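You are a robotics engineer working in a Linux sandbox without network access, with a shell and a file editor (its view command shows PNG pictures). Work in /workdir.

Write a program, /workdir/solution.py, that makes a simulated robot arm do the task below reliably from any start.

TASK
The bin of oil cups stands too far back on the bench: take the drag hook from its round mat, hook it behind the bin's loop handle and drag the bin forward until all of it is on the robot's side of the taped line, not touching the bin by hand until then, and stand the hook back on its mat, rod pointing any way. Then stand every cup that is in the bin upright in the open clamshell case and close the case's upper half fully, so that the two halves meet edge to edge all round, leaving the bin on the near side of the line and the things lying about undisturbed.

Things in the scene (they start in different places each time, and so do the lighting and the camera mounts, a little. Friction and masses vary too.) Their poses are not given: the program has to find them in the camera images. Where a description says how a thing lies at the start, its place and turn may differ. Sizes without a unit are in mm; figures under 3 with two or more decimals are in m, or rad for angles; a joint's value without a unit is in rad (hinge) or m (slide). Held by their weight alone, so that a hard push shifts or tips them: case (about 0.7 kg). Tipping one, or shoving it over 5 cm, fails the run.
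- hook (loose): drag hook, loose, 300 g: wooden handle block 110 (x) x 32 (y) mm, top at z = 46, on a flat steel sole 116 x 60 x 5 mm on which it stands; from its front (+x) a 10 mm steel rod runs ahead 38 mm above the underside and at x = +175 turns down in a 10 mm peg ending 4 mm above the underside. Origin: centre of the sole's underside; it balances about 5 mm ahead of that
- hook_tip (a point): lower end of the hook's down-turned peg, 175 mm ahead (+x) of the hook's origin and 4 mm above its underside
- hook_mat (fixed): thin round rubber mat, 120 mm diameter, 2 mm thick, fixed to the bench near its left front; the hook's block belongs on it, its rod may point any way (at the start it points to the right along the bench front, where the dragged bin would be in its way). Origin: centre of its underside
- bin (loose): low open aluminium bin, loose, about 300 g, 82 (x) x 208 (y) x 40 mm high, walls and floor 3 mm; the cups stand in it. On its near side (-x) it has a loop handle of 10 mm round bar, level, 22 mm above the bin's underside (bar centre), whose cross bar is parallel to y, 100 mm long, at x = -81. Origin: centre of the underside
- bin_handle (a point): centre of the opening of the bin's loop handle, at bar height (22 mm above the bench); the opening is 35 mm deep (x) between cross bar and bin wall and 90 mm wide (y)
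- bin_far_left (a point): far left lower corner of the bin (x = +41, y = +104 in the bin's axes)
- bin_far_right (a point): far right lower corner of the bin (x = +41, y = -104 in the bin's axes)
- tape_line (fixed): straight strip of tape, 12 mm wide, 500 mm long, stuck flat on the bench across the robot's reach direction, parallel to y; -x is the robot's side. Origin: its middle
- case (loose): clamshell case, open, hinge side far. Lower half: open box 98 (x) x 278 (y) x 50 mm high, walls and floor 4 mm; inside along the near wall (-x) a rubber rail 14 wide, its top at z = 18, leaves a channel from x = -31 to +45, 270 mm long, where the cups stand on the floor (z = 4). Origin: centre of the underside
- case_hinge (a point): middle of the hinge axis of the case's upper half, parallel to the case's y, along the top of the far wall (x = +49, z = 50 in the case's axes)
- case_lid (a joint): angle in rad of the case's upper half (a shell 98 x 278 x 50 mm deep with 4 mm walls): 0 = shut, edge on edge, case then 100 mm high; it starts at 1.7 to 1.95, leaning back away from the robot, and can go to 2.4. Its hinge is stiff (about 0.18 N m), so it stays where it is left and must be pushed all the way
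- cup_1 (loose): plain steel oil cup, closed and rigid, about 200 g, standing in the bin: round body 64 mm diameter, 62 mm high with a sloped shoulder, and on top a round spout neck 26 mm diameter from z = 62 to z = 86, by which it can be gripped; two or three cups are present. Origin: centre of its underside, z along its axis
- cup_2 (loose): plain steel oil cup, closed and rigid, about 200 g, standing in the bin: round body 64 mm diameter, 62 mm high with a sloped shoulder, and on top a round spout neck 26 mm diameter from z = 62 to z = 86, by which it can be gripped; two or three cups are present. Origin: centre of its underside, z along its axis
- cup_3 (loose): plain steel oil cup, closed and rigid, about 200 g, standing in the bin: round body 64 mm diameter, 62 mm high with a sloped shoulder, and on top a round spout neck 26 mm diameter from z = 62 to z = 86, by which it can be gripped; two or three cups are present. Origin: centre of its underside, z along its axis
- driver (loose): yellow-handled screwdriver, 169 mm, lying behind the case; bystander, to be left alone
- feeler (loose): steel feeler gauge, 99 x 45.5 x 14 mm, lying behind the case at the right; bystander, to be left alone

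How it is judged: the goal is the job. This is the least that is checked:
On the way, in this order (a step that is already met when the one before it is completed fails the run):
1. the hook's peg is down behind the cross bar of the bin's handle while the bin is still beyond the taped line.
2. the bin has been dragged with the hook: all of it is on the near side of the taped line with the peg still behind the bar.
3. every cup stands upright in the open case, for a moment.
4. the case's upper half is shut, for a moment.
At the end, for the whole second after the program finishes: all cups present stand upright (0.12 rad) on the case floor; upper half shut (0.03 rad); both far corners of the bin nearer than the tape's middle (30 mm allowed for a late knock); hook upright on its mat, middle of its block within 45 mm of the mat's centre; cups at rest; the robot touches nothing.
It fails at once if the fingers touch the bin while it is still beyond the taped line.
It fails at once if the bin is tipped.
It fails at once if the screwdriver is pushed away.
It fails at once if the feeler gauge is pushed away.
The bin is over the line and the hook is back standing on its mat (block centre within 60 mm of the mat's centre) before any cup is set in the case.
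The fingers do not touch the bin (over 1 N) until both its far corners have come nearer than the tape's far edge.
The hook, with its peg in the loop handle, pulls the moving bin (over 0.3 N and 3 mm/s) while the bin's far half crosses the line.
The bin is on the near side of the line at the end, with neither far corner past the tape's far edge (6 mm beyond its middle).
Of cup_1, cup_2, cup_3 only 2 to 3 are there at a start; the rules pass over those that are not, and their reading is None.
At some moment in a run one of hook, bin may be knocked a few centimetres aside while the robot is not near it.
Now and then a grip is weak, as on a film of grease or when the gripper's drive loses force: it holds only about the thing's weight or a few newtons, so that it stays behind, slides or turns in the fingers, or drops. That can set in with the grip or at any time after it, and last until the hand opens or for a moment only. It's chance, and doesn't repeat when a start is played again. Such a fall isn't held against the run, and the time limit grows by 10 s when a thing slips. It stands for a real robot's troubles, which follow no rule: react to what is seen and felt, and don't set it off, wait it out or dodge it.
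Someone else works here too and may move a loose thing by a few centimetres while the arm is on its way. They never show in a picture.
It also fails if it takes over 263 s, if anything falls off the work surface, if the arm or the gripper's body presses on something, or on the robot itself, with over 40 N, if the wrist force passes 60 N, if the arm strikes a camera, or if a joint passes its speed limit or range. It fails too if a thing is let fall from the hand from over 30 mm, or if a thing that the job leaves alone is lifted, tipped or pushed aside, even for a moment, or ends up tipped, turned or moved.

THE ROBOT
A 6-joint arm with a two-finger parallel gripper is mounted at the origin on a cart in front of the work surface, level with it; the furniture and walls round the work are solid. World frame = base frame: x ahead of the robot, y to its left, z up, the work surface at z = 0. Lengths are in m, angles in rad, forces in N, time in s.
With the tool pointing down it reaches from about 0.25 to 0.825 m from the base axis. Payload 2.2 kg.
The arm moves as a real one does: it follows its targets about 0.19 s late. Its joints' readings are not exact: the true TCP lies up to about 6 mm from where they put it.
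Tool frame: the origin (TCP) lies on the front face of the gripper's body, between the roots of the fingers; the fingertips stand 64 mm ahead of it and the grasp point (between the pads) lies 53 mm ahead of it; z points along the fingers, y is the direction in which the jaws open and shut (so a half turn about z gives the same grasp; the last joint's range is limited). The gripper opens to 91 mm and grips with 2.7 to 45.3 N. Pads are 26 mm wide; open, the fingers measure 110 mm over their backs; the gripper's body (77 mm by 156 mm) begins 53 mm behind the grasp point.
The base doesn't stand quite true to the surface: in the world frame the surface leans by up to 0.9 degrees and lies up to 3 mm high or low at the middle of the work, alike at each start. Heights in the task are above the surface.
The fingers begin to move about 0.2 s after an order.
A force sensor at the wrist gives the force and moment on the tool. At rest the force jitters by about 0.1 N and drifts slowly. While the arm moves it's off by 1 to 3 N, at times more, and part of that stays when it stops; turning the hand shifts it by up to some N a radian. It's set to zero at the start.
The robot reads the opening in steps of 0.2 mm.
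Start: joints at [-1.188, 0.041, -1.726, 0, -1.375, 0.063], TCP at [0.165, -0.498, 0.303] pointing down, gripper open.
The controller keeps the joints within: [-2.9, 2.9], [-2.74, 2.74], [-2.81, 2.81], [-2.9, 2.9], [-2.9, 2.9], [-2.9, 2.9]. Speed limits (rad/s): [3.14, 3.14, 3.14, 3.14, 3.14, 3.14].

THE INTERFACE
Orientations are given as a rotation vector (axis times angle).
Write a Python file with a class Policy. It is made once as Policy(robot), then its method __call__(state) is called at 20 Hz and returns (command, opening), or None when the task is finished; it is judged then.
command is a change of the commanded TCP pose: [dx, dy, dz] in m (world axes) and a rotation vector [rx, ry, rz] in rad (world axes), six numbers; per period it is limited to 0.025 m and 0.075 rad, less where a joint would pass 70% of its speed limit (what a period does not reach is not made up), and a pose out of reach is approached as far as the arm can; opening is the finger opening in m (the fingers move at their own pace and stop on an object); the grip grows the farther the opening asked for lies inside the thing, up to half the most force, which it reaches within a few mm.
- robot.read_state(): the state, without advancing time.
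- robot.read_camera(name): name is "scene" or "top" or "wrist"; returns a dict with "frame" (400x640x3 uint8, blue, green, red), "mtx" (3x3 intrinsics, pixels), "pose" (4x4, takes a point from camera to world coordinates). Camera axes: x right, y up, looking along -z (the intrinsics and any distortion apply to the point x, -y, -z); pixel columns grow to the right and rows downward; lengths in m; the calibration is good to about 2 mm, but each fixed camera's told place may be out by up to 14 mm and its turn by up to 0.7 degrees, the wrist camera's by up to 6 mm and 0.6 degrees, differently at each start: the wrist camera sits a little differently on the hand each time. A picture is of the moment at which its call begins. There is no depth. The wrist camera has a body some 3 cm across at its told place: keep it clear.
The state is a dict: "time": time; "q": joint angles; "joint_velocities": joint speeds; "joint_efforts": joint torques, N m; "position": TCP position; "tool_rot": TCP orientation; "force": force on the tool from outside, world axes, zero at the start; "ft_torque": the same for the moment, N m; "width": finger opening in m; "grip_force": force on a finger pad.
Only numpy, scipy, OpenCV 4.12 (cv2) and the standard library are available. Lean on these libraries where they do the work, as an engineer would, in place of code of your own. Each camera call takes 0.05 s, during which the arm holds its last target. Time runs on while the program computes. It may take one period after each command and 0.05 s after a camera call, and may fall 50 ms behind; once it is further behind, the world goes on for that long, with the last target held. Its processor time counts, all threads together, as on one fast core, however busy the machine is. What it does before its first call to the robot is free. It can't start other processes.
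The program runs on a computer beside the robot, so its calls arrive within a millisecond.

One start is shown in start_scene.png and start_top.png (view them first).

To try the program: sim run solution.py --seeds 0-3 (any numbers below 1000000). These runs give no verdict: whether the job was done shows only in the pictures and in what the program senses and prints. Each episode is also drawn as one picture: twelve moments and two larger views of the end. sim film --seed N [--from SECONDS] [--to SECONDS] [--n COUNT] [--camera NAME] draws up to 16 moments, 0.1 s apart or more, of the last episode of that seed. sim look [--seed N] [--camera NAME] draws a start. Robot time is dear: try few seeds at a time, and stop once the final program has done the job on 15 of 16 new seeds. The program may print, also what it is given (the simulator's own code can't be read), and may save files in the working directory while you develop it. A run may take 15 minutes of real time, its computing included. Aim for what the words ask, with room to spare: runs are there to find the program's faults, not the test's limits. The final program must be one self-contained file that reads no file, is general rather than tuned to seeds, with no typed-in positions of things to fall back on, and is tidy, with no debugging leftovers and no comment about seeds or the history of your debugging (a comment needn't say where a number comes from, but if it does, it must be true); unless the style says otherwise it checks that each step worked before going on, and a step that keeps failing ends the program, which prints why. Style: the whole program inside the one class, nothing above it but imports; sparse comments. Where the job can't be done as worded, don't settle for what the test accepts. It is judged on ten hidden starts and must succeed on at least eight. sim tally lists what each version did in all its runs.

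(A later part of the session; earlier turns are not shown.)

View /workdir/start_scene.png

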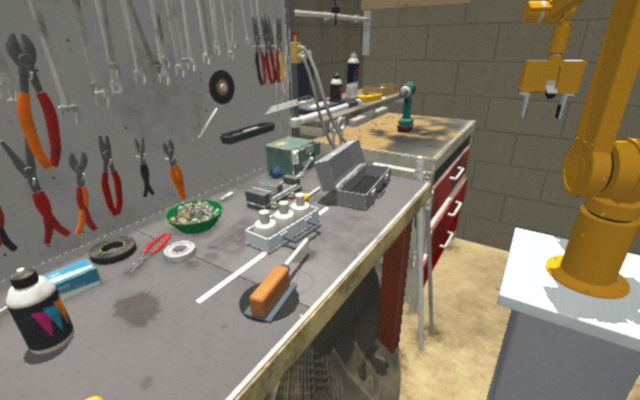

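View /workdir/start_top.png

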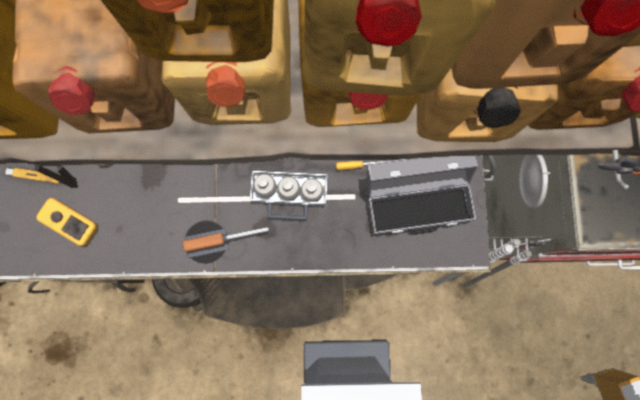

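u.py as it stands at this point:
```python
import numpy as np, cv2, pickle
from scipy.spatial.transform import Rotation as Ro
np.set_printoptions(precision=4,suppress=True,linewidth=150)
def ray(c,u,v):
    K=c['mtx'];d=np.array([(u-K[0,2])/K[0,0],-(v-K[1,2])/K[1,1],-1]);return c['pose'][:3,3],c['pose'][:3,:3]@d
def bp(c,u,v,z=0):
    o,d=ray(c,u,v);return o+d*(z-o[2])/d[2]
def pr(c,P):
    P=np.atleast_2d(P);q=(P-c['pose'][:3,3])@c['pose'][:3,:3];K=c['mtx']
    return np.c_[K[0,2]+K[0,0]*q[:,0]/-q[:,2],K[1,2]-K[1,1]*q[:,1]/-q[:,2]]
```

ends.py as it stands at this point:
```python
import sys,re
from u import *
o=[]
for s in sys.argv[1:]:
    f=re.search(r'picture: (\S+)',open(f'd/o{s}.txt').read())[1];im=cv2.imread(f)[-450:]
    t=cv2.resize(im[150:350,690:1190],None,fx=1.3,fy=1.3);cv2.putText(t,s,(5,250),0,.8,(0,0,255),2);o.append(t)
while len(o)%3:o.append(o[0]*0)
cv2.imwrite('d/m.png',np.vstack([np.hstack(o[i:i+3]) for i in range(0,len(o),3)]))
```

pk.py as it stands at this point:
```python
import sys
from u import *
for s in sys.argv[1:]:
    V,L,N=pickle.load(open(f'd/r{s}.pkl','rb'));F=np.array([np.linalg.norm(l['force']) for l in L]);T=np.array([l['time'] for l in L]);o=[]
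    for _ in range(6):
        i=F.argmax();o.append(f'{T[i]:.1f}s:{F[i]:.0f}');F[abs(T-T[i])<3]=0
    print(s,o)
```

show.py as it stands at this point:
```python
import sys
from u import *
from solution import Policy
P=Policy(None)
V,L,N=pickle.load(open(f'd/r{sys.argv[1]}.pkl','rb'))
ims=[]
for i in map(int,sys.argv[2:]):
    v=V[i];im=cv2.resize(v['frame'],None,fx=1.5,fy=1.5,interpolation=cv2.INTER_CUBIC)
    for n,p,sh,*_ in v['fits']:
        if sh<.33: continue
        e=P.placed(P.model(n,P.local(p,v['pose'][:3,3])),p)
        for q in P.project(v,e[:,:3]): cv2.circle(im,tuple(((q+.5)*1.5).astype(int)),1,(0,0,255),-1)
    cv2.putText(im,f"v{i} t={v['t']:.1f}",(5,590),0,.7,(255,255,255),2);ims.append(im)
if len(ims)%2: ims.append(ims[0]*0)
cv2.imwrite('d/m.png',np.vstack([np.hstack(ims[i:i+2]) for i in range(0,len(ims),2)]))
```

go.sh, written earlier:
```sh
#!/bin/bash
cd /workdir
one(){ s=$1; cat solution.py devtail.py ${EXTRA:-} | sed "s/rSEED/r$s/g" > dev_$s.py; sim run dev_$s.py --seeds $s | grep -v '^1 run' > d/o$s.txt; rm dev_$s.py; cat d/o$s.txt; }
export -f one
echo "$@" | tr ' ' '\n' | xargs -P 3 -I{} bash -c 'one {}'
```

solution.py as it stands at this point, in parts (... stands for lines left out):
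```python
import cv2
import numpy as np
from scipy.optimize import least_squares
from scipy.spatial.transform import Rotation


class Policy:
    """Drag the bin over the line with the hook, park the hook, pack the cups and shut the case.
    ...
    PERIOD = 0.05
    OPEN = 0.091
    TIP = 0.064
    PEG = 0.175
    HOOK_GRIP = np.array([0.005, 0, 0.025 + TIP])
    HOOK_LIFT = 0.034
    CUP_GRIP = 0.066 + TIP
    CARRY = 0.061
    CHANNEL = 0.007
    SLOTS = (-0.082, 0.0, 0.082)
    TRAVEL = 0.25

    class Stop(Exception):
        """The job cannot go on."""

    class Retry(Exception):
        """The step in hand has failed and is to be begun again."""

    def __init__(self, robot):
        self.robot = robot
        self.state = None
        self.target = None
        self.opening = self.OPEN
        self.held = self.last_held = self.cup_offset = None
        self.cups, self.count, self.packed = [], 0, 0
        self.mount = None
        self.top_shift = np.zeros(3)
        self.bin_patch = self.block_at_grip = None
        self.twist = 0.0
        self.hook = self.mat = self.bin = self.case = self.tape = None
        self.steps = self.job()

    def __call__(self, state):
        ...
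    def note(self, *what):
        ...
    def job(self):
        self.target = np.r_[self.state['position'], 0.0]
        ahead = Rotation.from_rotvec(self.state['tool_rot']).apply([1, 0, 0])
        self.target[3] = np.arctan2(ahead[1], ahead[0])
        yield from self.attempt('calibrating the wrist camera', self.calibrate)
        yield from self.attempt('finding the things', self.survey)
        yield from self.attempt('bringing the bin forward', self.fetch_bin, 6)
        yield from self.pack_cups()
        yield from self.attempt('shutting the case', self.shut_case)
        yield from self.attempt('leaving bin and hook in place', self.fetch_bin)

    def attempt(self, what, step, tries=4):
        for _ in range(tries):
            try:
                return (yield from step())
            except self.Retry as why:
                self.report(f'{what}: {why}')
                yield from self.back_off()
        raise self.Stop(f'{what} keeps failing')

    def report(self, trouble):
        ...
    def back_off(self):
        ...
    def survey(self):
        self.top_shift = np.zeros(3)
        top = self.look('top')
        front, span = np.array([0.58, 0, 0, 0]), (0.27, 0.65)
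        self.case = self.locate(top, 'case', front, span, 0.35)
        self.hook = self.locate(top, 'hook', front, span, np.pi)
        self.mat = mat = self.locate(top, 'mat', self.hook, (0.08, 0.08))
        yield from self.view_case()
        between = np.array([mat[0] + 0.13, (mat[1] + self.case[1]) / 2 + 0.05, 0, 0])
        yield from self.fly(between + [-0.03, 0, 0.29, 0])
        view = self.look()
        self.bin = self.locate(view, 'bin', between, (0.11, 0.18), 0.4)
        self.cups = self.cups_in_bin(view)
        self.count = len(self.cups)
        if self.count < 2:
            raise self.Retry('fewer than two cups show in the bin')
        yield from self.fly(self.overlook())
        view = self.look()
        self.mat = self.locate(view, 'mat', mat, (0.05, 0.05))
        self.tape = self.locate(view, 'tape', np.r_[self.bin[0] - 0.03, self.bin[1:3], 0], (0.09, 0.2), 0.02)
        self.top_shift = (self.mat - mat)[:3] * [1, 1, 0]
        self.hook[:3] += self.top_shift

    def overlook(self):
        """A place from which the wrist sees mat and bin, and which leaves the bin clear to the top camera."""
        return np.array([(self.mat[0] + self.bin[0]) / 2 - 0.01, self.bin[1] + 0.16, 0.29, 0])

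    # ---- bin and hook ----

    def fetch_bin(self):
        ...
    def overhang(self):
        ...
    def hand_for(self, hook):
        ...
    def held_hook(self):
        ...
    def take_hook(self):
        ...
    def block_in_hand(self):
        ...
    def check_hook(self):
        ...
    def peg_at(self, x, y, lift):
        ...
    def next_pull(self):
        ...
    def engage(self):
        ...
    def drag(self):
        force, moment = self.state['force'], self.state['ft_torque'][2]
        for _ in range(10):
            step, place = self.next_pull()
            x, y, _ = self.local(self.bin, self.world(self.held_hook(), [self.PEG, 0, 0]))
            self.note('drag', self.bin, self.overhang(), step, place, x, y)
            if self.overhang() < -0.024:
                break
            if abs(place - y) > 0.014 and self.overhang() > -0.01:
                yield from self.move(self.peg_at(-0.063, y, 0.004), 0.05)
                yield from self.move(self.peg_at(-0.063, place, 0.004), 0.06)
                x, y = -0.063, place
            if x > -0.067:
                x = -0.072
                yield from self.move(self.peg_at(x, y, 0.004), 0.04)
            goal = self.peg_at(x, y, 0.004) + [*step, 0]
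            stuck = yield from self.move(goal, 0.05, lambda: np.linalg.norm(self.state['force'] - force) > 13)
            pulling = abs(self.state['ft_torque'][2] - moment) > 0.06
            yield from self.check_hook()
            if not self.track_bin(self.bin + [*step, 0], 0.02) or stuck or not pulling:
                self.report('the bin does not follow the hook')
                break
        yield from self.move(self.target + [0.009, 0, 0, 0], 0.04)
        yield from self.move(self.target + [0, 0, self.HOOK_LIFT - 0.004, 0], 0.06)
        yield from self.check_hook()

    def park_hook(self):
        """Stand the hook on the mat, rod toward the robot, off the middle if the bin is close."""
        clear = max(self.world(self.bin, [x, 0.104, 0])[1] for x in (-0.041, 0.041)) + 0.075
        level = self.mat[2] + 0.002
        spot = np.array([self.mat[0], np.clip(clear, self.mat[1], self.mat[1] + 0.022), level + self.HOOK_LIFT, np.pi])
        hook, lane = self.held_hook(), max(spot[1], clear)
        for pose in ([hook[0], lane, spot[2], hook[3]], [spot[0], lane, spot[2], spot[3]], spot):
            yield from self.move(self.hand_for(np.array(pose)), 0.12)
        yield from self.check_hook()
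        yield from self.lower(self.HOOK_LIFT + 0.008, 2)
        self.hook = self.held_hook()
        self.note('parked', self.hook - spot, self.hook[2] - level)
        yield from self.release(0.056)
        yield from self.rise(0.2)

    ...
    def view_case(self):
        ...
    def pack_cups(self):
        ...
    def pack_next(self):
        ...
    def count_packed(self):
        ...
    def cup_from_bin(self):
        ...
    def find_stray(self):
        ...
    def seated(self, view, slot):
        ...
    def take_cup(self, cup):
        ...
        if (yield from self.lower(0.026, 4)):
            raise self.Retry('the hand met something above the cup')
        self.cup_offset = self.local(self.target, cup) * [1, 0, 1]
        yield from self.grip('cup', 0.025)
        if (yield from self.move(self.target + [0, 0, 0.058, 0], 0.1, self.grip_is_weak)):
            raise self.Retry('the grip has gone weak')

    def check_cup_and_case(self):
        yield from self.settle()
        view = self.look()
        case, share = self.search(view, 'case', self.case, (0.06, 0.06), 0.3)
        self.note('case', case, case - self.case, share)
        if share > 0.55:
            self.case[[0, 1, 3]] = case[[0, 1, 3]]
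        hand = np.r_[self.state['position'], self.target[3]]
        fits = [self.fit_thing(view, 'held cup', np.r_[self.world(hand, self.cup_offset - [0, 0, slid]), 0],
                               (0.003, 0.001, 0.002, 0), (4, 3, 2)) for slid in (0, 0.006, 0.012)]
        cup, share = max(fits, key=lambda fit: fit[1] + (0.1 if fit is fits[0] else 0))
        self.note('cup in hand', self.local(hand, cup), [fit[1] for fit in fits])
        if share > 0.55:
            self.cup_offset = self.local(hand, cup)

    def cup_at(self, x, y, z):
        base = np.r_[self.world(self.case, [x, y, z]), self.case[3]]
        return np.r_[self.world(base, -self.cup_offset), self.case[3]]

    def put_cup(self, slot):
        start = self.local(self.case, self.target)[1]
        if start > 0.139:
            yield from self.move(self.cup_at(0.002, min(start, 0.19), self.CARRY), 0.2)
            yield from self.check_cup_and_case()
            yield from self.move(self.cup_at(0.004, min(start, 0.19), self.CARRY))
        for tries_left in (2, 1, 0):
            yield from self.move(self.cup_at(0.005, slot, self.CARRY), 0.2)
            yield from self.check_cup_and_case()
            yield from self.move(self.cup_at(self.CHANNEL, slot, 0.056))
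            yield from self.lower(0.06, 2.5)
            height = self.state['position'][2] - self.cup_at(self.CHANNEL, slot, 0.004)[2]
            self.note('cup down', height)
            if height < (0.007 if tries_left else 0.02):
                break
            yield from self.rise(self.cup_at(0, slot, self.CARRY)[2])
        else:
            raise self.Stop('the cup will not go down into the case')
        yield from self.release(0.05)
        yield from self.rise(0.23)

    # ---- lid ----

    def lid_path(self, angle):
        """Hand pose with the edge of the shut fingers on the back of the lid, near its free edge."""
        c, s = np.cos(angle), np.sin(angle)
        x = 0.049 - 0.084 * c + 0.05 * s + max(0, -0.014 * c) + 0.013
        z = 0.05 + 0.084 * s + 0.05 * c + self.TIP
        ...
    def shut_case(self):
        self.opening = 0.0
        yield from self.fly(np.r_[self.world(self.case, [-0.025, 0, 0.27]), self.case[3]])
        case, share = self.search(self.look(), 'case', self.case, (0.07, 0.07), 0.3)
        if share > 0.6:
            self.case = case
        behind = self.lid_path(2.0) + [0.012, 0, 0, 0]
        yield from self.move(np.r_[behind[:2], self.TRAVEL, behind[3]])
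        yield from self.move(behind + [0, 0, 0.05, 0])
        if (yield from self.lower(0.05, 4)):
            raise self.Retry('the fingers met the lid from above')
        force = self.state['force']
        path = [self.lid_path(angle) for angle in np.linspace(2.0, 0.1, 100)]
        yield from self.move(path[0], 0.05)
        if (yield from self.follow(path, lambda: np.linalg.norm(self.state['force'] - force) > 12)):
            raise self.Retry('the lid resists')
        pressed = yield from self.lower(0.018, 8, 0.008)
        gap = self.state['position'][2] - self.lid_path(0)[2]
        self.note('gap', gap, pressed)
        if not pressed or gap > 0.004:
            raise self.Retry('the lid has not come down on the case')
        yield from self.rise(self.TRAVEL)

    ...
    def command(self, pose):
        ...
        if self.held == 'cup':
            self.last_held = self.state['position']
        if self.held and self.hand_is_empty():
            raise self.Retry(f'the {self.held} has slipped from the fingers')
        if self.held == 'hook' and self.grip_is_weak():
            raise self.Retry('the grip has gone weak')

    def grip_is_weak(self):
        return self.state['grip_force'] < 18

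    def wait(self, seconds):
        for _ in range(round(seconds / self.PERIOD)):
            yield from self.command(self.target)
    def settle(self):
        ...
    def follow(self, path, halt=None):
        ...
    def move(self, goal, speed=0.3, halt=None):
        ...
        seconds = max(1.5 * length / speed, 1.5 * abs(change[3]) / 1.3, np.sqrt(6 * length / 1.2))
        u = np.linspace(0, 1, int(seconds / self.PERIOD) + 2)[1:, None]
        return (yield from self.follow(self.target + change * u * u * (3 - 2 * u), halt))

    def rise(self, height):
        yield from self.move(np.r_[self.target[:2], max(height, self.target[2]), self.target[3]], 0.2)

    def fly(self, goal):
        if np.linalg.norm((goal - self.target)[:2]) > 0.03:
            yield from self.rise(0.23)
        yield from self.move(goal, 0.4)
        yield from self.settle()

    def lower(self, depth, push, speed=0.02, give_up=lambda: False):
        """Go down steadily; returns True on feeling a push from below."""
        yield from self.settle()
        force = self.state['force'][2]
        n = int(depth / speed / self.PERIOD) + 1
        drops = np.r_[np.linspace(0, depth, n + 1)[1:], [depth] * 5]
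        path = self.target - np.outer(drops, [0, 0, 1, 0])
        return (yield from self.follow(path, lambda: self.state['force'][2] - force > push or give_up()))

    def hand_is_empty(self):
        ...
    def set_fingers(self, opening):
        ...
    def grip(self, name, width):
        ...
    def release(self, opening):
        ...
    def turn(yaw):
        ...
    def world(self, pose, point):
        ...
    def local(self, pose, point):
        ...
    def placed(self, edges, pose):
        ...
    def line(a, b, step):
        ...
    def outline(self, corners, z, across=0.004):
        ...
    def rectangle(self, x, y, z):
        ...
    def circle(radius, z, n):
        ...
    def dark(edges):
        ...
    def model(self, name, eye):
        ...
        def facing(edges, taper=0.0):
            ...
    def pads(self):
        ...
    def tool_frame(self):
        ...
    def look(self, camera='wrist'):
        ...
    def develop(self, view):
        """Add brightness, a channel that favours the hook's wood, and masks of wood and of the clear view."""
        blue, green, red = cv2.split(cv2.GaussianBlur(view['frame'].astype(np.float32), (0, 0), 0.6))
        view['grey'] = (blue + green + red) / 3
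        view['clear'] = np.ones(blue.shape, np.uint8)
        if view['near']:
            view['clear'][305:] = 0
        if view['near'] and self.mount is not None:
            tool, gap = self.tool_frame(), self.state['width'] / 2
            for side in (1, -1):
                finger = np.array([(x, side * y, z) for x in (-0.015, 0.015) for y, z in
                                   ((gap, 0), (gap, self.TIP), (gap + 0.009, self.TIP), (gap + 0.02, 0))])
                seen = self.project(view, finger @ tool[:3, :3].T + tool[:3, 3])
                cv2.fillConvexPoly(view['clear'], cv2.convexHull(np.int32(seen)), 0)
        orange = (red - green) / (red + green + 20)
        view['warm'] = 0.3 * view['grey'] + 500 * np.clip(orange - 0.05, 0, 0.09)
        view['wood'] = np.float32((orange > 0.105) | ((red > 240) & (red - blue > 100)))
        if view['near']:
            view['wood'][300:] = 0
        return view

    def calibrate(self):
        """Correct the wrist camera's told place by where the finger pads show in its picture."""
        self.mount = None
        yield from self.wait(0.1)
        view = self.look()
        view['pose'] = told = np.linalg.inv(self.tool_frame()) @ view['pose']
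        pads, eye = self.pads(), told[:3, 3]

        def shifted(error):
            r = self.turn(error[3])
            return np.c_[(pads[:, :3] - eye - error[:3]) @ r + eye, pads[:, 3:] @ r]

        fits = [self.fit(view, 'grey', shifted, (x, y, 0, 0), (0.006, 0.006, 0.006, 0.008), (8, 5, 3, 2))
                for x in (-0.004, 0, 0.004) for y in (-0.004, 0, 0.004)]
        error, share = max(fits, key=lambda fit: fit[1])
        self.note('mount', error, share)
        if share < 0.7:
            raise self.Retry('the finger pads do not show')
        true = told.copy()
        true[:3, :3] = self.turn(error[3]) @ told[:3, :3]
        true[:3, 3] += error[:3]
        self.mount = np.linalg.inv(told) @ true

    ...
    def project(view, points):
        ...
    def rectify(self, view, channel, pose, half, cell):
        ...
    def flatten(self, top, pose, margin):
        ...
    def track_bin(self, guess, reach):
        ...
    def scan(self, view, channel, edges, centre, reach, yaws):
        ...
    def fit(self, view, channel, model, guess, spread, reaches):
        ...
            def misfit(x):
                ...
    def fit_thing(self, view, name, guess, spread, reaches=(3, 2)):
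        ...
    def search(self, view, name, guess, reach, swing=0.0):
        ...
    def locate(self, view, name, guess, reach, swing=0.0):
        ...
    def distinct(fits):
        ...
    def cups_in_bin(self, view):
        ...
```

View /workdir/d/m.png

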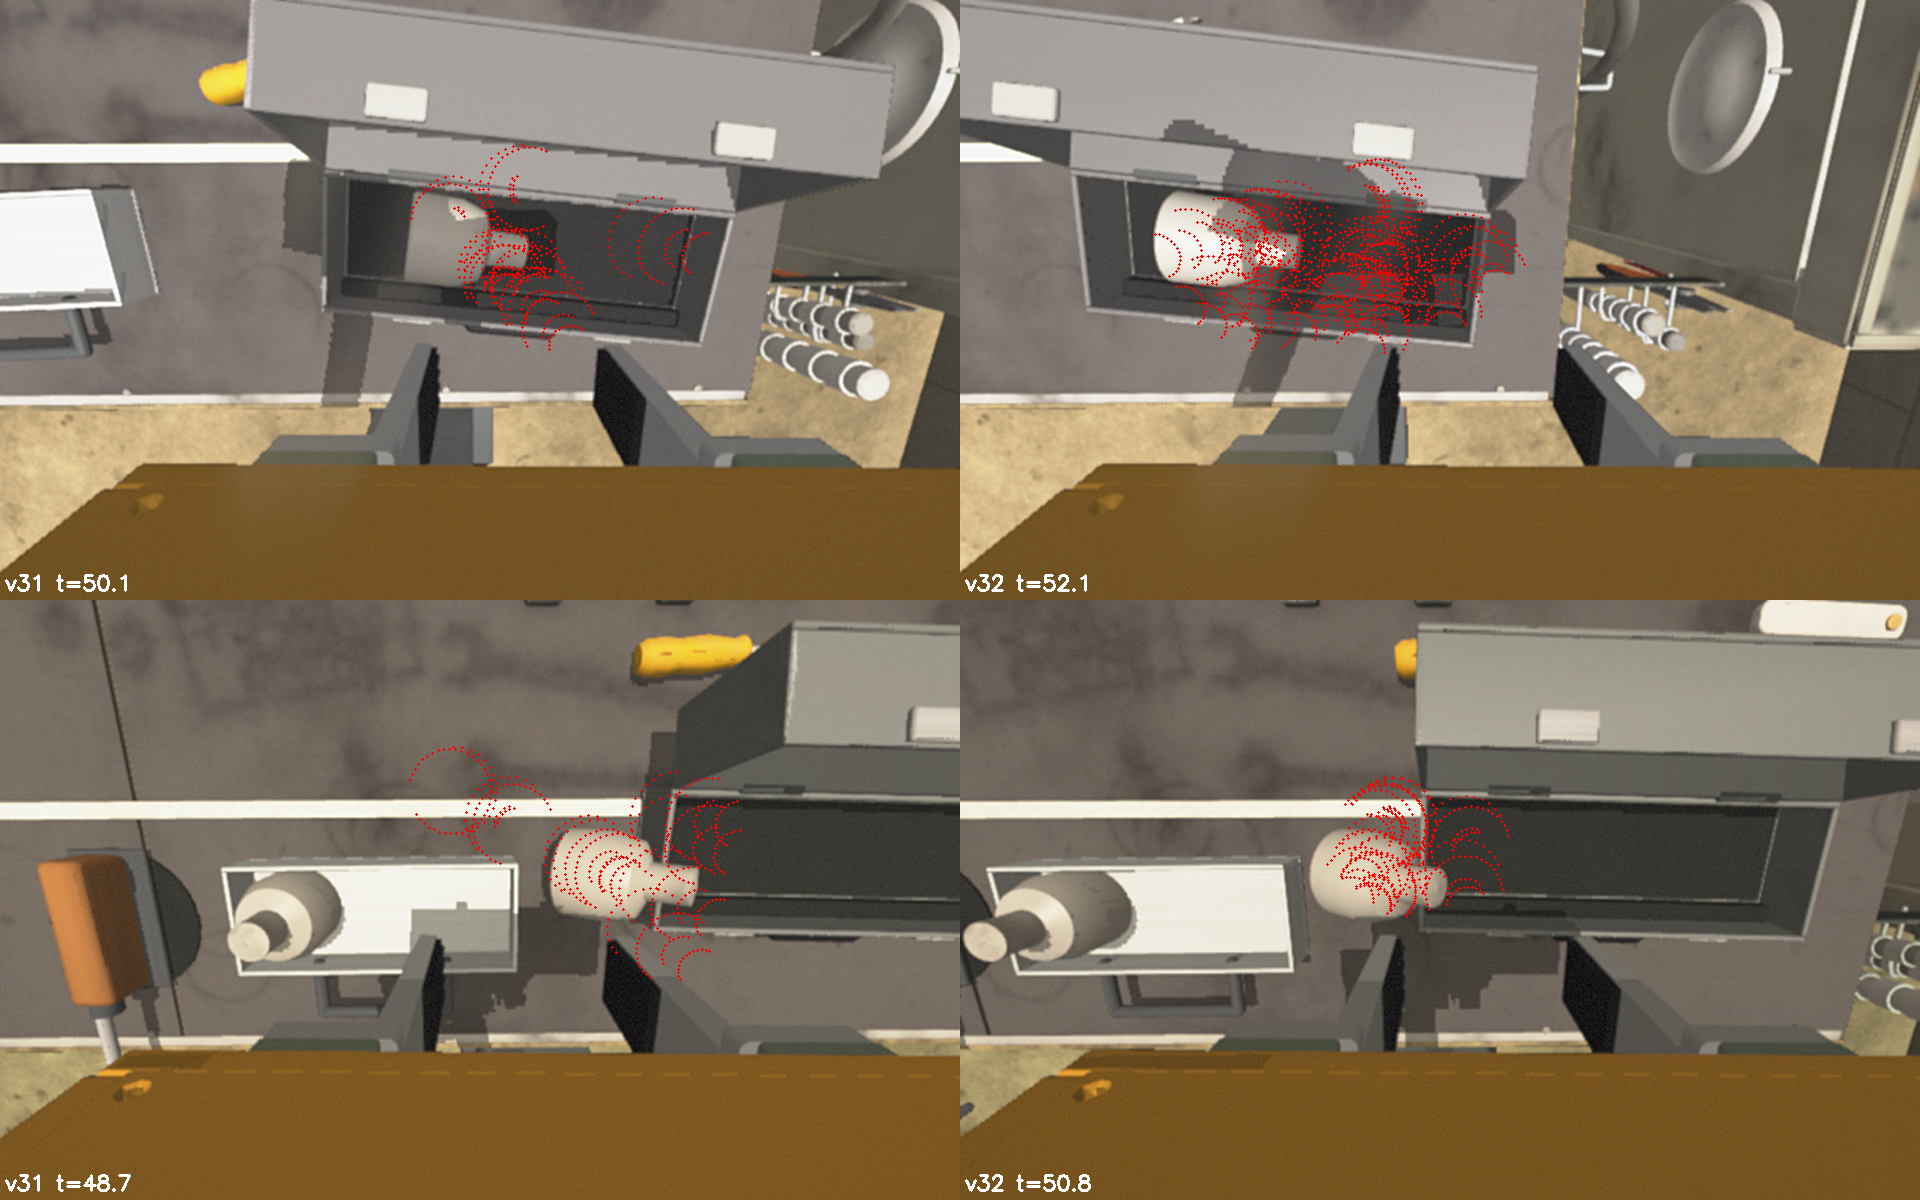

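```bash
cd /workdir; python3 - <<'E'
from u import *
for s,t,c in ((13,3.5,[.606,-.106]),(16,3.1,[.53,-.18]),(18,3.4,[.59,-.14]),(8,43.7,[.52,-.175])):
    V,L,N=pickle.load(open(f'd/r{s}.pkl','rb'))
    for dt in(-.3,0,.3):
        l=min(L,key=lambda l:abs(l['time']-t-dt));p=l['position']-[0,0,.053];print(s,round(l['time'],2),p,np.linalg.norm(p-[*c,.03]).round(3),l['width'])
E
grep -E ' case |grip' d/r8.txt; sim tally | tail -20
```

```text
13 3.2 [ 0.4219 -0.2473  0.2296] 0.306 0.091
13 3.5 [ 0.4998 -0.1724  0.2245] 0.231 0.091
13 3.8 [ 0.5625 -0.1124  0.2201] 0.195 0.091
16 2.82 [ 0.3455 -0.3329  0.2354] 0.316 0.091
16 3.12 [ 0.4218 -0.2561  0.224 ] 0.235 0.091
16 3.42 [ 0.4787 -0.2026  0.2187] 0.197 0.091
18 3.1 [ 0.4503 -0.2227  0.2239] 0.253 0.091
18 3.4 [ 0.5074 -0.1677  0.2189] 0.208 0.091
18 3.7 [ 0.5321 -0.1477  0.2177] 0.197 0.091
8 43.41 [ 0.5059 -0.0048  0.1401] 0.203 0.024
8 43.71 [ 0.5097 -0.043   0.1401] 0.172 0.024
8 44.01 [ 0.5144 -0.0961  0.1401] 0.136 0.024
  0.10 v1 case [ 0.5101 -0.1911  0.      0.0609] [-0.0699 -0.1911  0.      0.0609] 0.8256
  3.86 v2 case [ 0.5151 -0.1823 -0.0011  0.0805] [ 0.0051  0.0088 -0.0011  0.0196] 0.9128
 13.75 v8 grip 0.0320 22.6458
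 40.71 v29 grip 0.0240 22.6014
 42.76 v30 case [ 0.5158 -0.1812 -0.0001  0.0822] [0.0006 0.0011 0.001  0.0017] 0.9787
 45.31 v31 case [ 0.5232 -0.1692 -0.0018  0.0801] [ 0.0074  0.012  -0.0007 -0.0021] 0.9060
 51.41 v32 case [ 0.5236 -0.1692 -0.0018  0.0826] [ 0.0004  0.     -0.0007  0.0025] 0.7791
 57.94 v35 grip 0.0244 22.5194
 60.54 v36 case [ 0.5247 -0.1679  0.0001  0.0812] [ 0.0011  0.0012  0.0019 -0.0014] 0.8624
 62.59 v37 case [ 0.5236 -0.1686 -0.0012  0.0813] [-0.001  -0.0006  0.0005  0.0001] 0.8811
 68.34 v38 case [ 0.5235 -0.1692 -0.0019  0.0834] [-0.0001 -0.0006 -0.0001  0.0021] 0.8198
versions 1-5: 27 runs
version 6, dev.py: 2 runs, on seeds 3,7; peak wrist force 30 N, highest fall 0 mm, largest shift of a thing to be left alone 10 mm
version 7, dev.py: 3 runs, on seeds 7,12,14; peak wrist force 21 N, highest fall 756 mm, largest shift of a thing to be left alone 10 mm
version 8, dev.py: 2 runs, on seeds 7,12; peak wrist force 16 N, highest fall 0 mm, largest shift of a thing to be left alone 10 mm
version 9, dev_5.py: 1 runs, on seeds 5; peak wrist force 16 N, highest fall 0 mm, largest shift of a thing to be left alone 10 mm
version 10, dev_4.py: 1 runs, on seeds 4; peak wrist force 14 N, highest fall 0 mm, largest shift of a thing to be left alone 10 mm
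version 11, dev_8.py: 1 runs, on seeds 8; peak wrist force 15 N, highest fall 0 mm, largest shift of a thing to be left alone 10 mm
version 12, dev_13.py: 1 runs, on seeds 13; peak wrist force 13 N, highest fall 0 mm, largest shift of a thing to be left alone 10 mm
version 13, dev_1.py: 1 runs, on seeds 1; peak wrist force 10 N, highest fall 0 mm, largest shift of a thing to be left alone 10 mm
version 14, dev_16.py: 1 runs, on seeds 16; peak wrist force 14 N, highest fall 0 mm, largest shift of a thing to be left alone 10 mm
version 15, dev_18.py: 1 runs, on seeds 18; peak wrist force 37 N, highest fall 46 mm, largest shift of a thing to be left alone 10 mm
version 16, dev_19.py: 1 runs, on seeds 19; peak wrist force 7 N, highest fall 6 mm, largest shift of a thing to be left alone 10 mm
version 17, dev_17.py: 1 runs, on seeds 17; peak wrist force 7 N, highest fall 8 mm, largest shift of a thing to be left alone 10 mm
The program as it stands hasn't run.
```

```bash
cd /workdir; cat > idle.py <<'E'
class Policy:
    def __init__(self, robot): pass
    def __call__(self, state):
        return None if state['time'] > 4 else ([0, 0, 0, 0, 0, 0], 0.091)
E
sim run idle.py --seeds 8; sim tally | tail -3; python3 - <<'E'
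from u import *
o=[]
for s in (8,5):
    V,L,N=pickle.load(open(f'd/r{s}.pkl','rb'));T=[v['frame'] for v in V if not v['near']]
    o.append(np.hstack([T[0][130:300],cv2.absdiff(T[0],T[-1])[130:300]*np.uint8(2)]))
cv2.imwrite('d/m.png',cv2.resize(np.vstack(o),None,fx=1.5,fy=1.5))
for s in (4,5,8,13,16,18):
    V,L,N=pickle.load(open(f'd/r{s}.pkl','rb'))
    F=np.array([l['force'] for l in L if .023<l['width']<.026 and l['grip_force']>20 and l['position'][2]>.185]);print(s,F.min(0),F.max(0))
E
```

View /workdir/d/m.png

```text
seed 8: ran (5.35 s)
  peaks (forces smoothed over 0.04 s; joint_speed as a share of its limit): {'wrist_N': 0.02, 'joint_speed': 0.0}
seed 8 drawn, picture: /workdir/pics/film_44_8.png
1 run
version 17, dev_17.py: 1 runs, on seeds 17; peak wrist force 7 N, highest fall 8 mm, largest shift of a thing to be left alone 10 mm
version 18, idle.py: 1 runs, on seeds 8; peak wrist force 0 N, highest fall 0 mm, largest shift of a thing to be left alone 10 mm
The program as it stands hasn't run.
4 [-0.4235 -1.2786 -2.9967] [ 1.5925  0.8871 -1.2516]
5 [-1.0817 -1.1487 -2.9963] [ 0.3237  1.0801 -0.948 ]
8 [ 0.2171 -0.8576 -2.9363] [ 2.6222  1.1863 -1.1773]
13 [-0.7998 -1.1793 -2.8942] [ 1.1027  0.681  -1.0621]
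16 [-0.7205 -0.4089 -2.6531] [ 1.1985  1.5013 -1.0719]
18 [-0.9596 -1.3098 -2.5952] [ 0.6288  0.9532 -1.0321]
```

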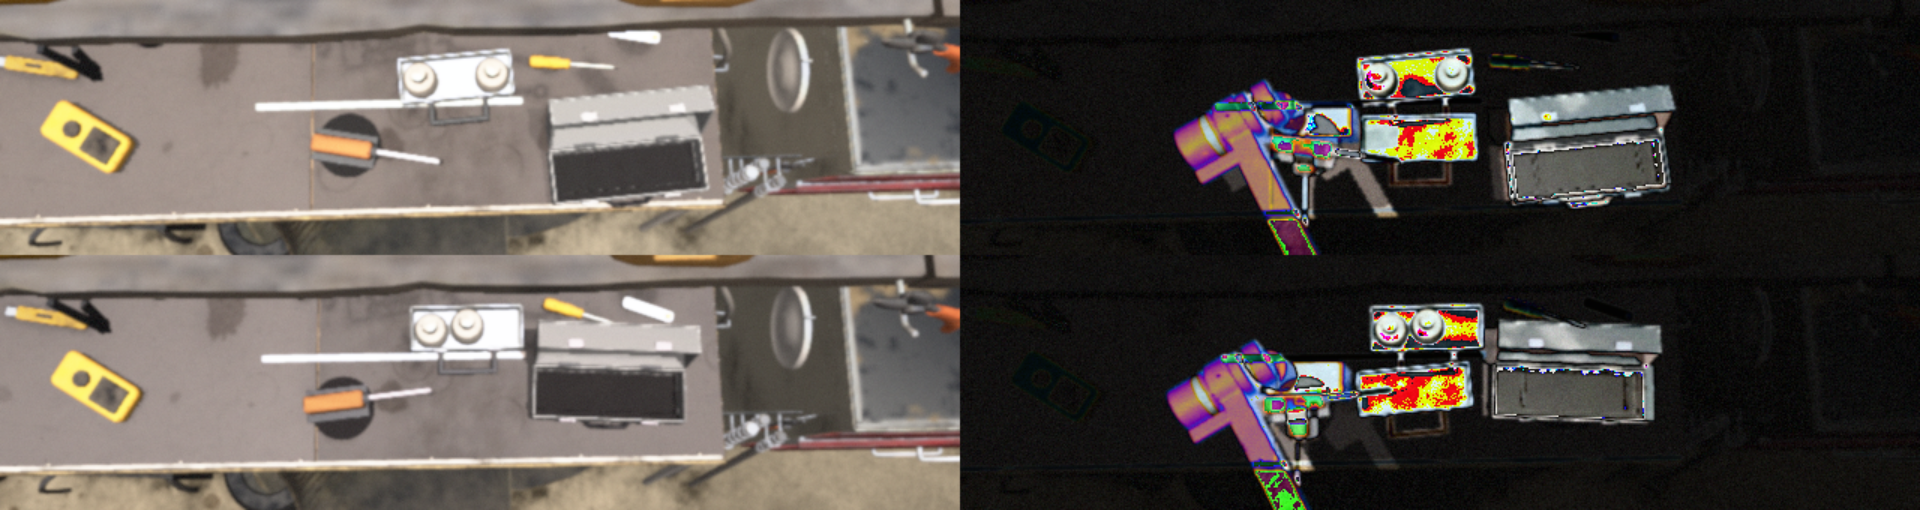

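```bash
cd /workdir; python3 - <<'E'
s=open('solution.py').read()
def rep(a,b):
    global s
    assert s.count(a)==1,a
    s=s.replace(a,b)
def between(a,b,new):
    global s
    i=s.index(a);j=s.index(b);s=s[:i]+new+s[j:]
between("    def put_cup(self, slot):","    # ---- lid ----",'''    def carry_in(self, slot):
        """Pause over level ground to look at the case, then pass its end wall and go along the channel."""
        pause = self.target.copy()
        if self.local(self.case, pause)[1] > 0.18:
            if self.local(self.case, self.world(self.bin, [0, -0.104, 0]))[1] > 0.22:
                pause = self.cup_at(0, 0.18, self.CARRY)
            elif self.local(self.bin, pause)[1] > -0.066:
                pause[:2] = self.world(self.bin, [0, -0.066, 0])[:2]
        pause[3] = self.case[3]
        for limit in (3.5, 5, 8):
            yield from self.move(pause, 0.2)
            yield from self.check_cup_and_case()
            bumped = self.force_over(limit)
            entry = self.cup_at(0.004, min(self.local(self.case, self.target)[1], 0.18), self.CARRY)
            if not ((yield from self.move(entry, 0.2, bumped))
                    or (yield from self.move(self.cup_at(0.005, slot, self.CARRY), 0.17, bumped))):
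                return
            self.report('the cup has bumped into something')
        raise self.Stop('the way into the case is blocked')

    def put_cup(self, slot):
        yield from self.carry_in(slot)
        for allowed in (0.007, 0.007, 0.02):
            yield from self.check_cup_and_case()
            yield from self.move(self.cup_at(self.CHANNEL, slot, 0.056))
            yield from self.lower(0.06, 2.5)
            height = self.state['position'][2] - self.cup_at(self.CHANNEL, slot, 0.004)[2]
            self.note('cup down', height)
            if height < allowed:
                yield from self.release(0.05)
                yield from self.rise(0.23)
                return
            self.report('the cup stops above the floor of the case')
            yield from self.rise(self.cup_at(0, slot, self.CARRY)[2])
        raise self.Stop('the cup will not go down into the case')

''')
rep('''    def grip_is_weak(self):''','''    def force_over(self, limit):
        start = self.state['force']
        return lambda: np.linalg.norm(self.state['force'] - start) > limit

    def grip_is_weak(self):''')
rep("force, moment = self.state['force'], self.state['ft_torque'][2]","jammed, moment = self.force_over(13), self.state['ft_torque'][2]")
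rep("self.move(goal, 0.05, lambda: np.linalg.norm(self.state['force'] - force) > 13)","self.move(goal, 0.05, jammed)")
rep("        force = self.state['force']\n        path = [self.lid","        path = [self.lid")
rep("self.follow(path, lambda: np.linalg.norm(self.state['force'] - force) > 12)","self.follow(path, self.force_over(12))")
rep('''        yield from self.lower(self.HOOK_LIFT + 0.008, 2)
        self.hook = self.held_hook()
''','''        for push in (2, 5):
            yield from self.lower(self.held_hook()[2] - level + 0.008, push)
            if self.held_hook()[2] < level + 0.006:
                break
        self.hook = self.held_hook()
''')
rep('''    def check_cup_and_case(self):
''','''    def check_cup_and_case(self):
        """Either may have shifted; where one does not show well, its last known place stands."""
''')
open('solution.py','w').write(s)
E
cat > i3.py <<'E'

_Dev=Policy
class Policy(_Dev):
    def survey(self):
        yield from super().survey(); self.tape[0]+=.04
    def shut_case(self):
        yield from super().shut_case(); self.tape[0]-=.04
E
EXTRA=i3.py ./go.sh 2 & ./go.sh 1 6 & wait; python3 ends.py 2 1 6; grep -hE 'overhang|drag|gap' d/r2.txt d/r1.txt d/r6.txt; python3 pk.py 2 1 6
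```

View /workdir/d/m.png

```text
seed 2: ran (18.63 s, 5.73 s of it while the program computed)
  peaks (forces smoothed over 0.04 s; joint_speed as a share of its limit): {'wrist_N': 0.92, 'joint_speed': 0.26}
  printed:
    7 s: finding the things: the tape is not to be seen
    14 s: finding the things: the tape is not to be seen
    15 s: finding the things: the mat is not to be seen
    16 s: finding the things: the mat is not to be seen
    Stopped at 17 s: finding the things keeps failing
seed 2 drawn, picture: /workdir/pics/film_45_2.png
seed 1: ran (105.95 s, 2.6 s of it while the program computed)
  peaks (forces smoothed over 0.04 s; joint_speed as a share of its limit): {'wrist_N': 12.86, 'joint_speed': 0.39}; upsets: ['bin knocked at 46.2 s']
seed 1 drawn, picture: /workdir/pics/film_47_1.png
seed 6: ran (120.67 s, 3.12 s of it while the program computed)
  peaks (forces smoothed over 0.04 s; joint_speed as a share of its limit): {'wrist_N': 11.74, 'joint_speed': 0.41}; upsets: ['hook knocked at 35.6 s']
seed 6 drawn, picture: /workdir/pics/film_46_6.png
 10.20 v7 overhang 0.0664 hook [ 0.0075 -0.0052]
 19.80 v14 drag [0.6741 0.1472 0.0005 0.0527] 0.0664 [-0.035  0.     0.   ] -0.0099 -0.0596 -0.0098
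 21.70 v16 drag [ 0.6471  0.1472  0.0005 -0.0073] 0.0375 [-0.035  0.     0.   ] 0.0009 -0.0725 -0.0122
 22.80 v18 drag [ 0.6161  0.1451  0.0005 -0.0273] 0.0085 [-0.035  0.     0.   ] 0.0045 -0.0729 -0.0108
 25.55 v20 drag [ 0.5831  0.147   0.0005 -0.0073] -0.0266 [-0.005  0.     0.   ] 0.0009 -0.0737 0.0039
 36.96 v25 overhang -0.0270 hook [-0.0007  0.0008]
100.41 v44 gap 0.0010 True
104.51 v47 overhang -0.0279 hook [-0.0007  0.0009]
 10.49 v7 overhang 0.0750 hook [0.0107 0.0036]
 19.59 v14 drag [0.687  0.2324 0.0041 0.0298] 0.0750 [-0.035 -0.035  0.   ] -0.0300 -0.0598 -0.0300
 21.89 v16 drag [0.6544 0.2118 0.0041 0.1098] 0.0504 [-0.035  -0.0308  0.    ] -0.0300 -0.0714 -0.0372
 23.84 v18 drag [0.6163 0.1865 0.0041 0.1898] 0.0198 [-0.035  0.     0.   ] -0.0300 -0.0726 -0.0374
 25.69 v20 drag [0.5842 0.1767 0.0041 0.0898] -0.0222 [-0.0078  0.      0.    ] -0.0169 -0.0731 -0.0352
 26.49 v22 drag [0.5806 0.175  0.0041 0.0698] -0.0279 [-0.005  0.     0.   ] -0.0133 -0.0684 -0.0327
 37.04 v27 overhang -0.0264 hook [0.0092 0.0479]
 49.92 v34 overhang -0.0263 hook [-0.0003  0.0047]
115.06 v53 gap 0.0013 True
119.22 v56 overhang -0.0264 hook [-0.0003  0.0048]
2 ['11.4s:2', '2.8s:1', '6.5s:1', '17.3s:0', '0.0s:0', '0.0s:0']
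1 ['85.7s:13', '100.6s:13', '51.7s:10', '68.9s:9', '32.8s:9', '22.2s:7']
6 ['115.2s:12', '33.7s:11', '46.4s:11', '82.9s:11', '100.3s:10', '65.2s:8']
```

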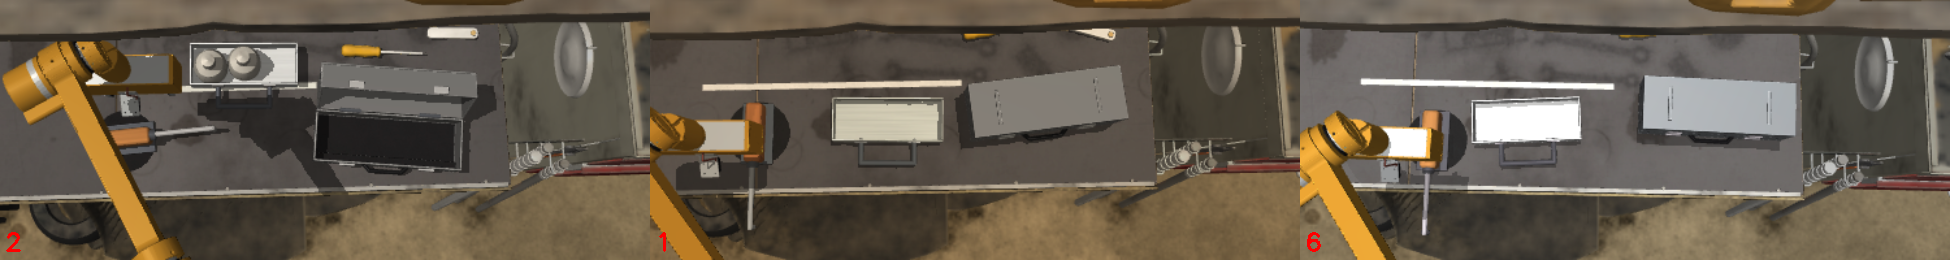

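```bash
cd /workdir; cat d/r2.txt | head -20; python3 show.py 2 3 4
```

View /workdir/d/m.png

```text
  0.10 v0 mount [ 0.0036 -0.     -0.0022 -0.0039] 0.9756
  0.10 v1 case [ 0.5512 -0.1264  0.     -0.1013] [-0.0288 -0.1264  0.     -0.1013] 0.9381
  0.10 v1 hook [ 0.5716  0.3862  0.     -1.4926] [-0.0084  0.3862  0.     -1.4926] 0.9390
  0.10 v1 mat [ 0.5684  0.3847  0.     -1.4926] [-0.0032 -0.0015  0.      0.    ] 0.7429
  4.10 v2 case [ 0.5439 -0.1269 -0.0009 -0.0876] [-0.0073 -0.0006 -0.0009  0.0137] 0.9619
  5.97 v3 bin [ 0.6984  0.1454  0.001  -0.0147] [ 0.     -0.0335  0.001  -0.0147] 0.9745
  5.97 v3 cup shares [0.2727 0.3016 0.9365 0.3065 0.9048]
  7.48 v4 mat [ 0.5557  0.3822  0.0036 -1.4926] [-0.0127 -0.0026  0.0036  0.    ] 0.7241
  7.48 v4 tape [ 0.6521  0.258   0.001  -0.0146] [-0.0163  0.1126  0.     -0.0146] 0.4595
  7.58 v5 case [ 0.5512 -0.1265  0.     -0.1004] [-0.0288 -0.1265  0.     -0.1004] 0.9333
  7.58 v5 hook [ 0.5712  0.3887  0.     -1.4911] [-0.0088  0.3887  0.     -1.4911] 0.7439
  7.58 v5 mat [ 0.5686  0.3839  0.     -1.4911] [-0.0025 -0.0047  0.      0.    ] 0.5000
 10.96 v6 case [ 0.5439 -0.1269 -0.0009 -0.0877] [-0.0073 -0.0005 -0.0009  0.0127] 0.9524
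 12.91 v7 bin [ 0.6984  0.1455  0.0011 -0.0148] [-0.0002 -0.033   0.0011 -0.0148] 0.9745
 12.91 v7 cup shares [0.2615 0.4062 0.9365 0.3333 0.9048]
 14.48 v8 mat [ 0.5557  0.3825  0.0036 -1.4911] [-0.013  -0.0014  0.0036  0.    ] 0.7586
 14.48 v8 tape [ 0.6521  0.2578  0.0011 -0.015 ] [-0.0163  0.1123  0.     -0.015 ] 0.4865
 14.58 v9 case [ 0.5512 -0.1265  0.     -0.1003] [-0.0288 -0.1265  0.     -0.1003] 0.9333
 14.58 v9 hook [ 0.5714  0.3887  0.     -1.4927] [-0.0086  0.3887  0.     -1.4927] 0.7317
 14.58 v9 mat [ 0.5689  0.3833  0.     -1.4927] [-0.0025 -0.0054  0.      0.    ] 0.4857
```

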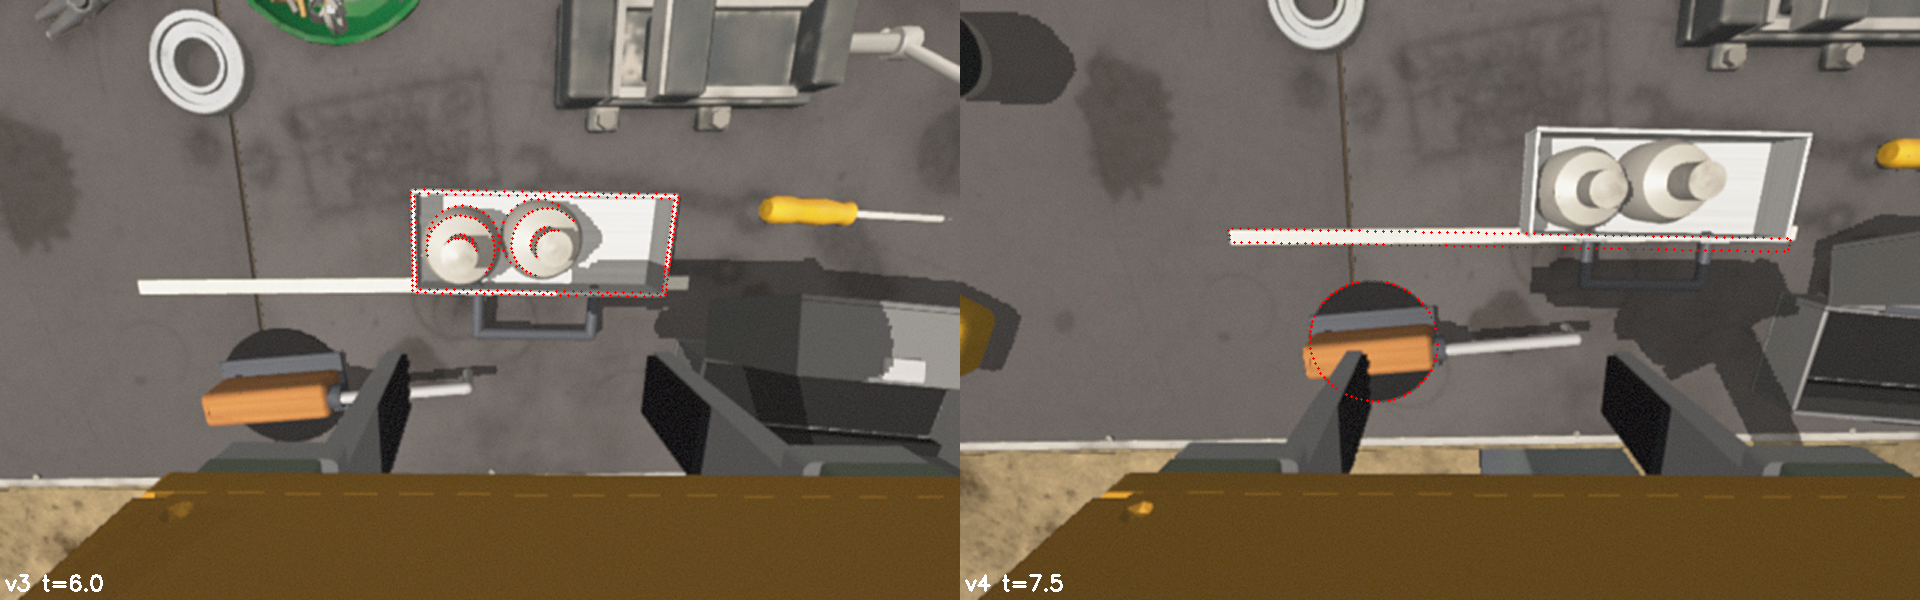

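```bash
cd /workdir; python3 - <<'E'
s=open('solution.py').read()
def rep(a,b):
    global s
    assert s.count(a)==1,a
    s=s.replace(a,b)
def between(a,b,new):
    global s
    i=s.index(a);j=s.index(b);s=s[:i]+new+s[j:]
rep("        yield from self.attempt('finding the things', self.survey)\n","        yield from self.attempt('looking from above', self.overview)\n        yield from self.attempt('looking from close by', self.survey)\n")
rep('''        for _ in range(tries):
            try:''','''        for k in range(tries):
            self.sidestep = np.r_[self.SIDESTEPS[k % len(self.SIDESTEPS)], 0, 0]
            try:''')
rep("    TRAVEL = 0.25\n","    TRAVEL = 0.25\n    SIDESTEPS = ((0, 0), (-0.025, 0.025), (0.02, 0.035), (-0.035, 0))\n")
rep("        self.top_shift = np.zeros(3)\n        self.bin_patch","        self.top_shift, self.sidestep = np.zeros(3), np.zeros(4)\n        self.bin_patch")
rep('''    def fly(self, goal):
''','''    def fly(self, goal):
        """Go over everything to a viewpoint, which lies a little aside when a step is repeated."""
''')
rep("yield from self.move(goal, 0.4)","yield from self.move(goal + self.sidestep, 0.4)")
between("    def survey(self):","    def overlook(self):",'''    def overview(self):
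        yield from self.wait(0.1)
        top = self.look('top')
        middle_of_reach, span = np.array([0.58, 0, 0, 0]), (0.27, 0.65)
        self.case = self.locate(top, 'case', middle_of_reach, span, 0.35)
        self.hook = self.locate(top, 'hook', middle_of_reach, span, np.pi)
        self.mat = self.locate(top, 'mat', self.hook, (0.08, 0.08))

    def survey(self):
        yield from self.view_case()
        between = np.array([self.mat[0] + 0.13, (self.mat[1] + self.case[1]) / 2 + 0.05, 0, 0])
        yield from self.fly(between + [-0.03, 0, 0.29, 0])
        view = self.look()
        self.bin = self.locate(view, 'bin', between, (0.11, 0.18), 0.4)
        self.cups = self.cups_in_bin(view)
        self.count = max(2, len(self.cups))
        yield from self.fly(self.overlook())
        view = self.look()
        mat = self.locate(view, 'mat', self.mat, (0.05, 0.05))
        self.hide(view, [self.world(self.bin, corner) for corner in product((-0.05, 0.05), (-0.113, 0.113), (0, 0.04))])
        self.tape = self.locate(view, 'tape', np.r_[self.bin[0] - 0.03, self.bin[1:3], 0], (0.09, 0.2), 0.02)
        self.top_shift = (mat - self.mat)[:3] * [1, 1, 0]
        self.hook[:3] += self.top_shift
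        self.mat = mat

''')
rep("self.bin[1] + 0.16, 0.29","self.bin[1] + 0.175, 0.29")
rep("import cv2\n","from itertools import product\n\nimport cv2\n")
rep('''                seen = self.project(view, finger @ tool[:3, :3].T + tool[:3, 3])
                cv2.fillConvexPoly(view['clear'], cv2.convexHull(np.int32(seen)), 0)
''','''                self.hide(view, finger @ tool[:3, :3].T + tool[:3, 3])
''')
rep('''    def calibrate(self):''','''    def hide(self, view, corners):
        cv2.fillConvexPoly(view['clear'], cv2.convexHull(np.int32(self.project(view, np.array(corners)))), 0)

    def calibrate(self):''')
open('solution.py','w').write(s)
E
python3 - <<'E'
from u import *
from solution import Policy
from itertools import product
P=Policy(None);P.mount=np.eye(4)
for s in (1,2,4,5,6,7,8,12,13,16,17,18,19):
    V,L,N=pickle.load(open(f'd/r{s}.pkl','rb'));b=V[3]['fits'][0][1] if s in(1,2,6,17,19) else np.array([n for n in N if ' bin [' in n][0].split('[')[1].split(']')[0].split(),float)
    P.state=V[4]['st'];v=P.develop(dict(V[4]));P.hide(v,[P.world(b,c) for c in product((-.05,.05),(-.113,.113),(0,.04))])
    print(s,*P.search(v,'tape',np.r_[b[0]-.03,b[1:3],0],(.09,.2),.02))
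E
EXTRA=i3.py ./go.sh 2;  grep -hE 'overhang|drag|gap|in hand|track' d/r2.txt
```

```text
1 [0.6513 0.2611 0.0005 0.0133] 0.8445945945945946
2 [0.6561 0.2887 0.001  0.0099] 0.8333333333333334
4 [0.6504 0.2597 0.0011 0.0115] 0.908256880733945
5 [0.6512 0.2599 0.0005 0.0088] 0.9895833333333334
6 [0.6547 0.2583 0.0041 0.0104] 0.7995495495495496
7 [0.6574 0.2578 0.0024 0.0124] 0.9813084112149533
8 [0.6509 0.2579 0.0011 0.0116] 0.8896396396396397
12 [0.6489 0.2513 0.0009 0.0134] 0.9724137931034482
13 [0.6614 0.2565 0.0019 0.0105] 0.7882882882882883
16 [0.645  0.2586 0.0011 0.0131] 0.8896396396396397
17 [0.6517 0.2598 0.0017 0.0104] 0.7882882882882883
18 [0.6541 0.2583 0.0024 0.0115] 0.9805825242718447
19 [0.6583 0.2592 0.0031 0.0117] 0.7995495495495496
seed 2: ran (113.05 s, 2.75 s of it while the program computed)
  peaks (forces smoothed over 0.04 s; joint_speed as a share of its limit): {'wrist_N': 14.02, 'joint_speed': 0.41}; upsets: ['case was moved 19 mm at 45.0 s', 'bin knocked at 51.5 s']
seed 2 drawn, picture: /workdir/pics/film_48_2.png
 10.80 v7 overhang 0.0444 hook [ 0.0052 -0.0012]
 16.35 v10 hook in hand 0.0000 -0.0008 -0.0022 0.0320
 16.35 v11 track [ 0.6982  0.1455  0.001  -0.0161] [0. 0. 0. 0.] 0.9344
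 17.60 v12 hook in hand 0.0000 -0.0017 0.0076 0.0320
 17.60 v13 track [ 0.6982  0.1455  0.001  -0.0161] [0. 0. 0. 0.] 0.9080
 20.00 v14 hook in hand 0.0000 -0.0008 0.0018 0.0320
 20.00 v14 drag [ 0.6982  0.1455  0.001  -0.0161] 0.0444 [-0.035   0.0093  0.    ] 0.0300 -0.0600 0.0300
 21.85 v15 hook in hand 0.0000 0.0050 0.5841 0.0320
 21.85 v16 track [0.6652 0.1569 0.001  0.0239] [0.002 0.002 0.    0.04 ] 0.8454
 21.85 v16 drag [0.6652 0.1569 0.001  0.0239] 0.0102 [-0.035  0.     0.   ] 0.0139 -0.0718 0.0310
 24.25 v17 hook in hand -0.0010 0.0055 0.7282 0.0320
 24.25 v18 track [0.6301 0.1589 0.001  0.0439] [-0.0001  0.002   0.      0.02  ] 0.8400
 24.25 v18 drag [0.6301 0.1589 0.001  0.0439] -0.0228 [-0.0072  0.      0.    ] 0.0103 -0.0716 0.0133
 24.95 v19 hook in hand -0.0010 0.0116 0.6919 0.0320
 24.95 v20 track [0.623  0.1589 0.001  0.0439] [0. 0. 0. 0.] 0.8862
 24.95 v20 drag [0.623  0.1589 0.001  0.0439] -0.0300 [-0.005  0.     0.   ] 0.0103 -0.0706 0.0135
 26.45 v21 hook in hand 0.0000 0.0034 0.0031 0.0320
 29.60 v22 hook in hand -0.0010 0.0116 -0.0018 0.0320
 35.88 v25 overhang -0.0326 hook [ 0.0017 -0.0007]
 44.11 v29 cup in hand [-0.001  -0.0008 -0.133 ] [0.7714285714285715, 0.7714285714285715, 0.35135135135135137]
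 47.58 v30 cup in hand [-0.001  -0.0008 -0.1332] [0.8, 0.8, 0.6842105263157895]
 63.23 v35 cup in hand [-0.0006 -0.0007 -0.1315] [0.75, 0.75, 0.5789473684210527]
 65.86 v36 cup in hand [-0.0005 -0.0008 -0.1315] [0.7777777777777778, 0.6842105263157895, 0.631578947368421]
 84.09 v38 gap 0.0011 True
 88.22 v41 overhang 0.0024 hook [ 0.0015 -0.0007]
 93.83 v44 hook in hand 0.0000 0.0000 -0.0094 0.0320
 93.83 v45 track [0.6154 0.1642 0.0017 0.0237] [-0.002 -0.     0.     0.   ] 0.8311
 96.47 v46 hook in hand 0.0000 0.0000 0.0030 0.0320
 96.47 v47 track [0.6155 0.1622 0.0017 0.0237] [ 0.    -0.002  0.     0.   ] 0.9369
 98.88 v48 hook in hand 0.0000 0.0000 0.0043 0.0320
 98.88 v48 drag [0.6155 0.1622 0.0017 0.0237] 0.0005 [-0.0305  0.      0.    ] -0.0042 -0.0600 -0.0022
100.62 v49 hook in hand 0.0000 0.0000 0.2657 0.0320
100.62 v50 track [ 0.583   0.1603  0.0017 -0.0163] [-0.002 -0.002  0.    -0.04 ] 0.8432
100.62 v50 drag [ 0.583   0.1603  0.0017 -0.0163] -0.0307 [-0.005  0.     0.   ] 0.0029 -0.0699 -0.0031
102.12 v51 hook in hand 0.0000 0.0010 0.0045 0.0320
105.42 v52 hook in hand 0.0000 0.0000 -0.0090 0.0320
111.63 v55 overhang -0.0281 hook [-0.0005 -0.0007]
```

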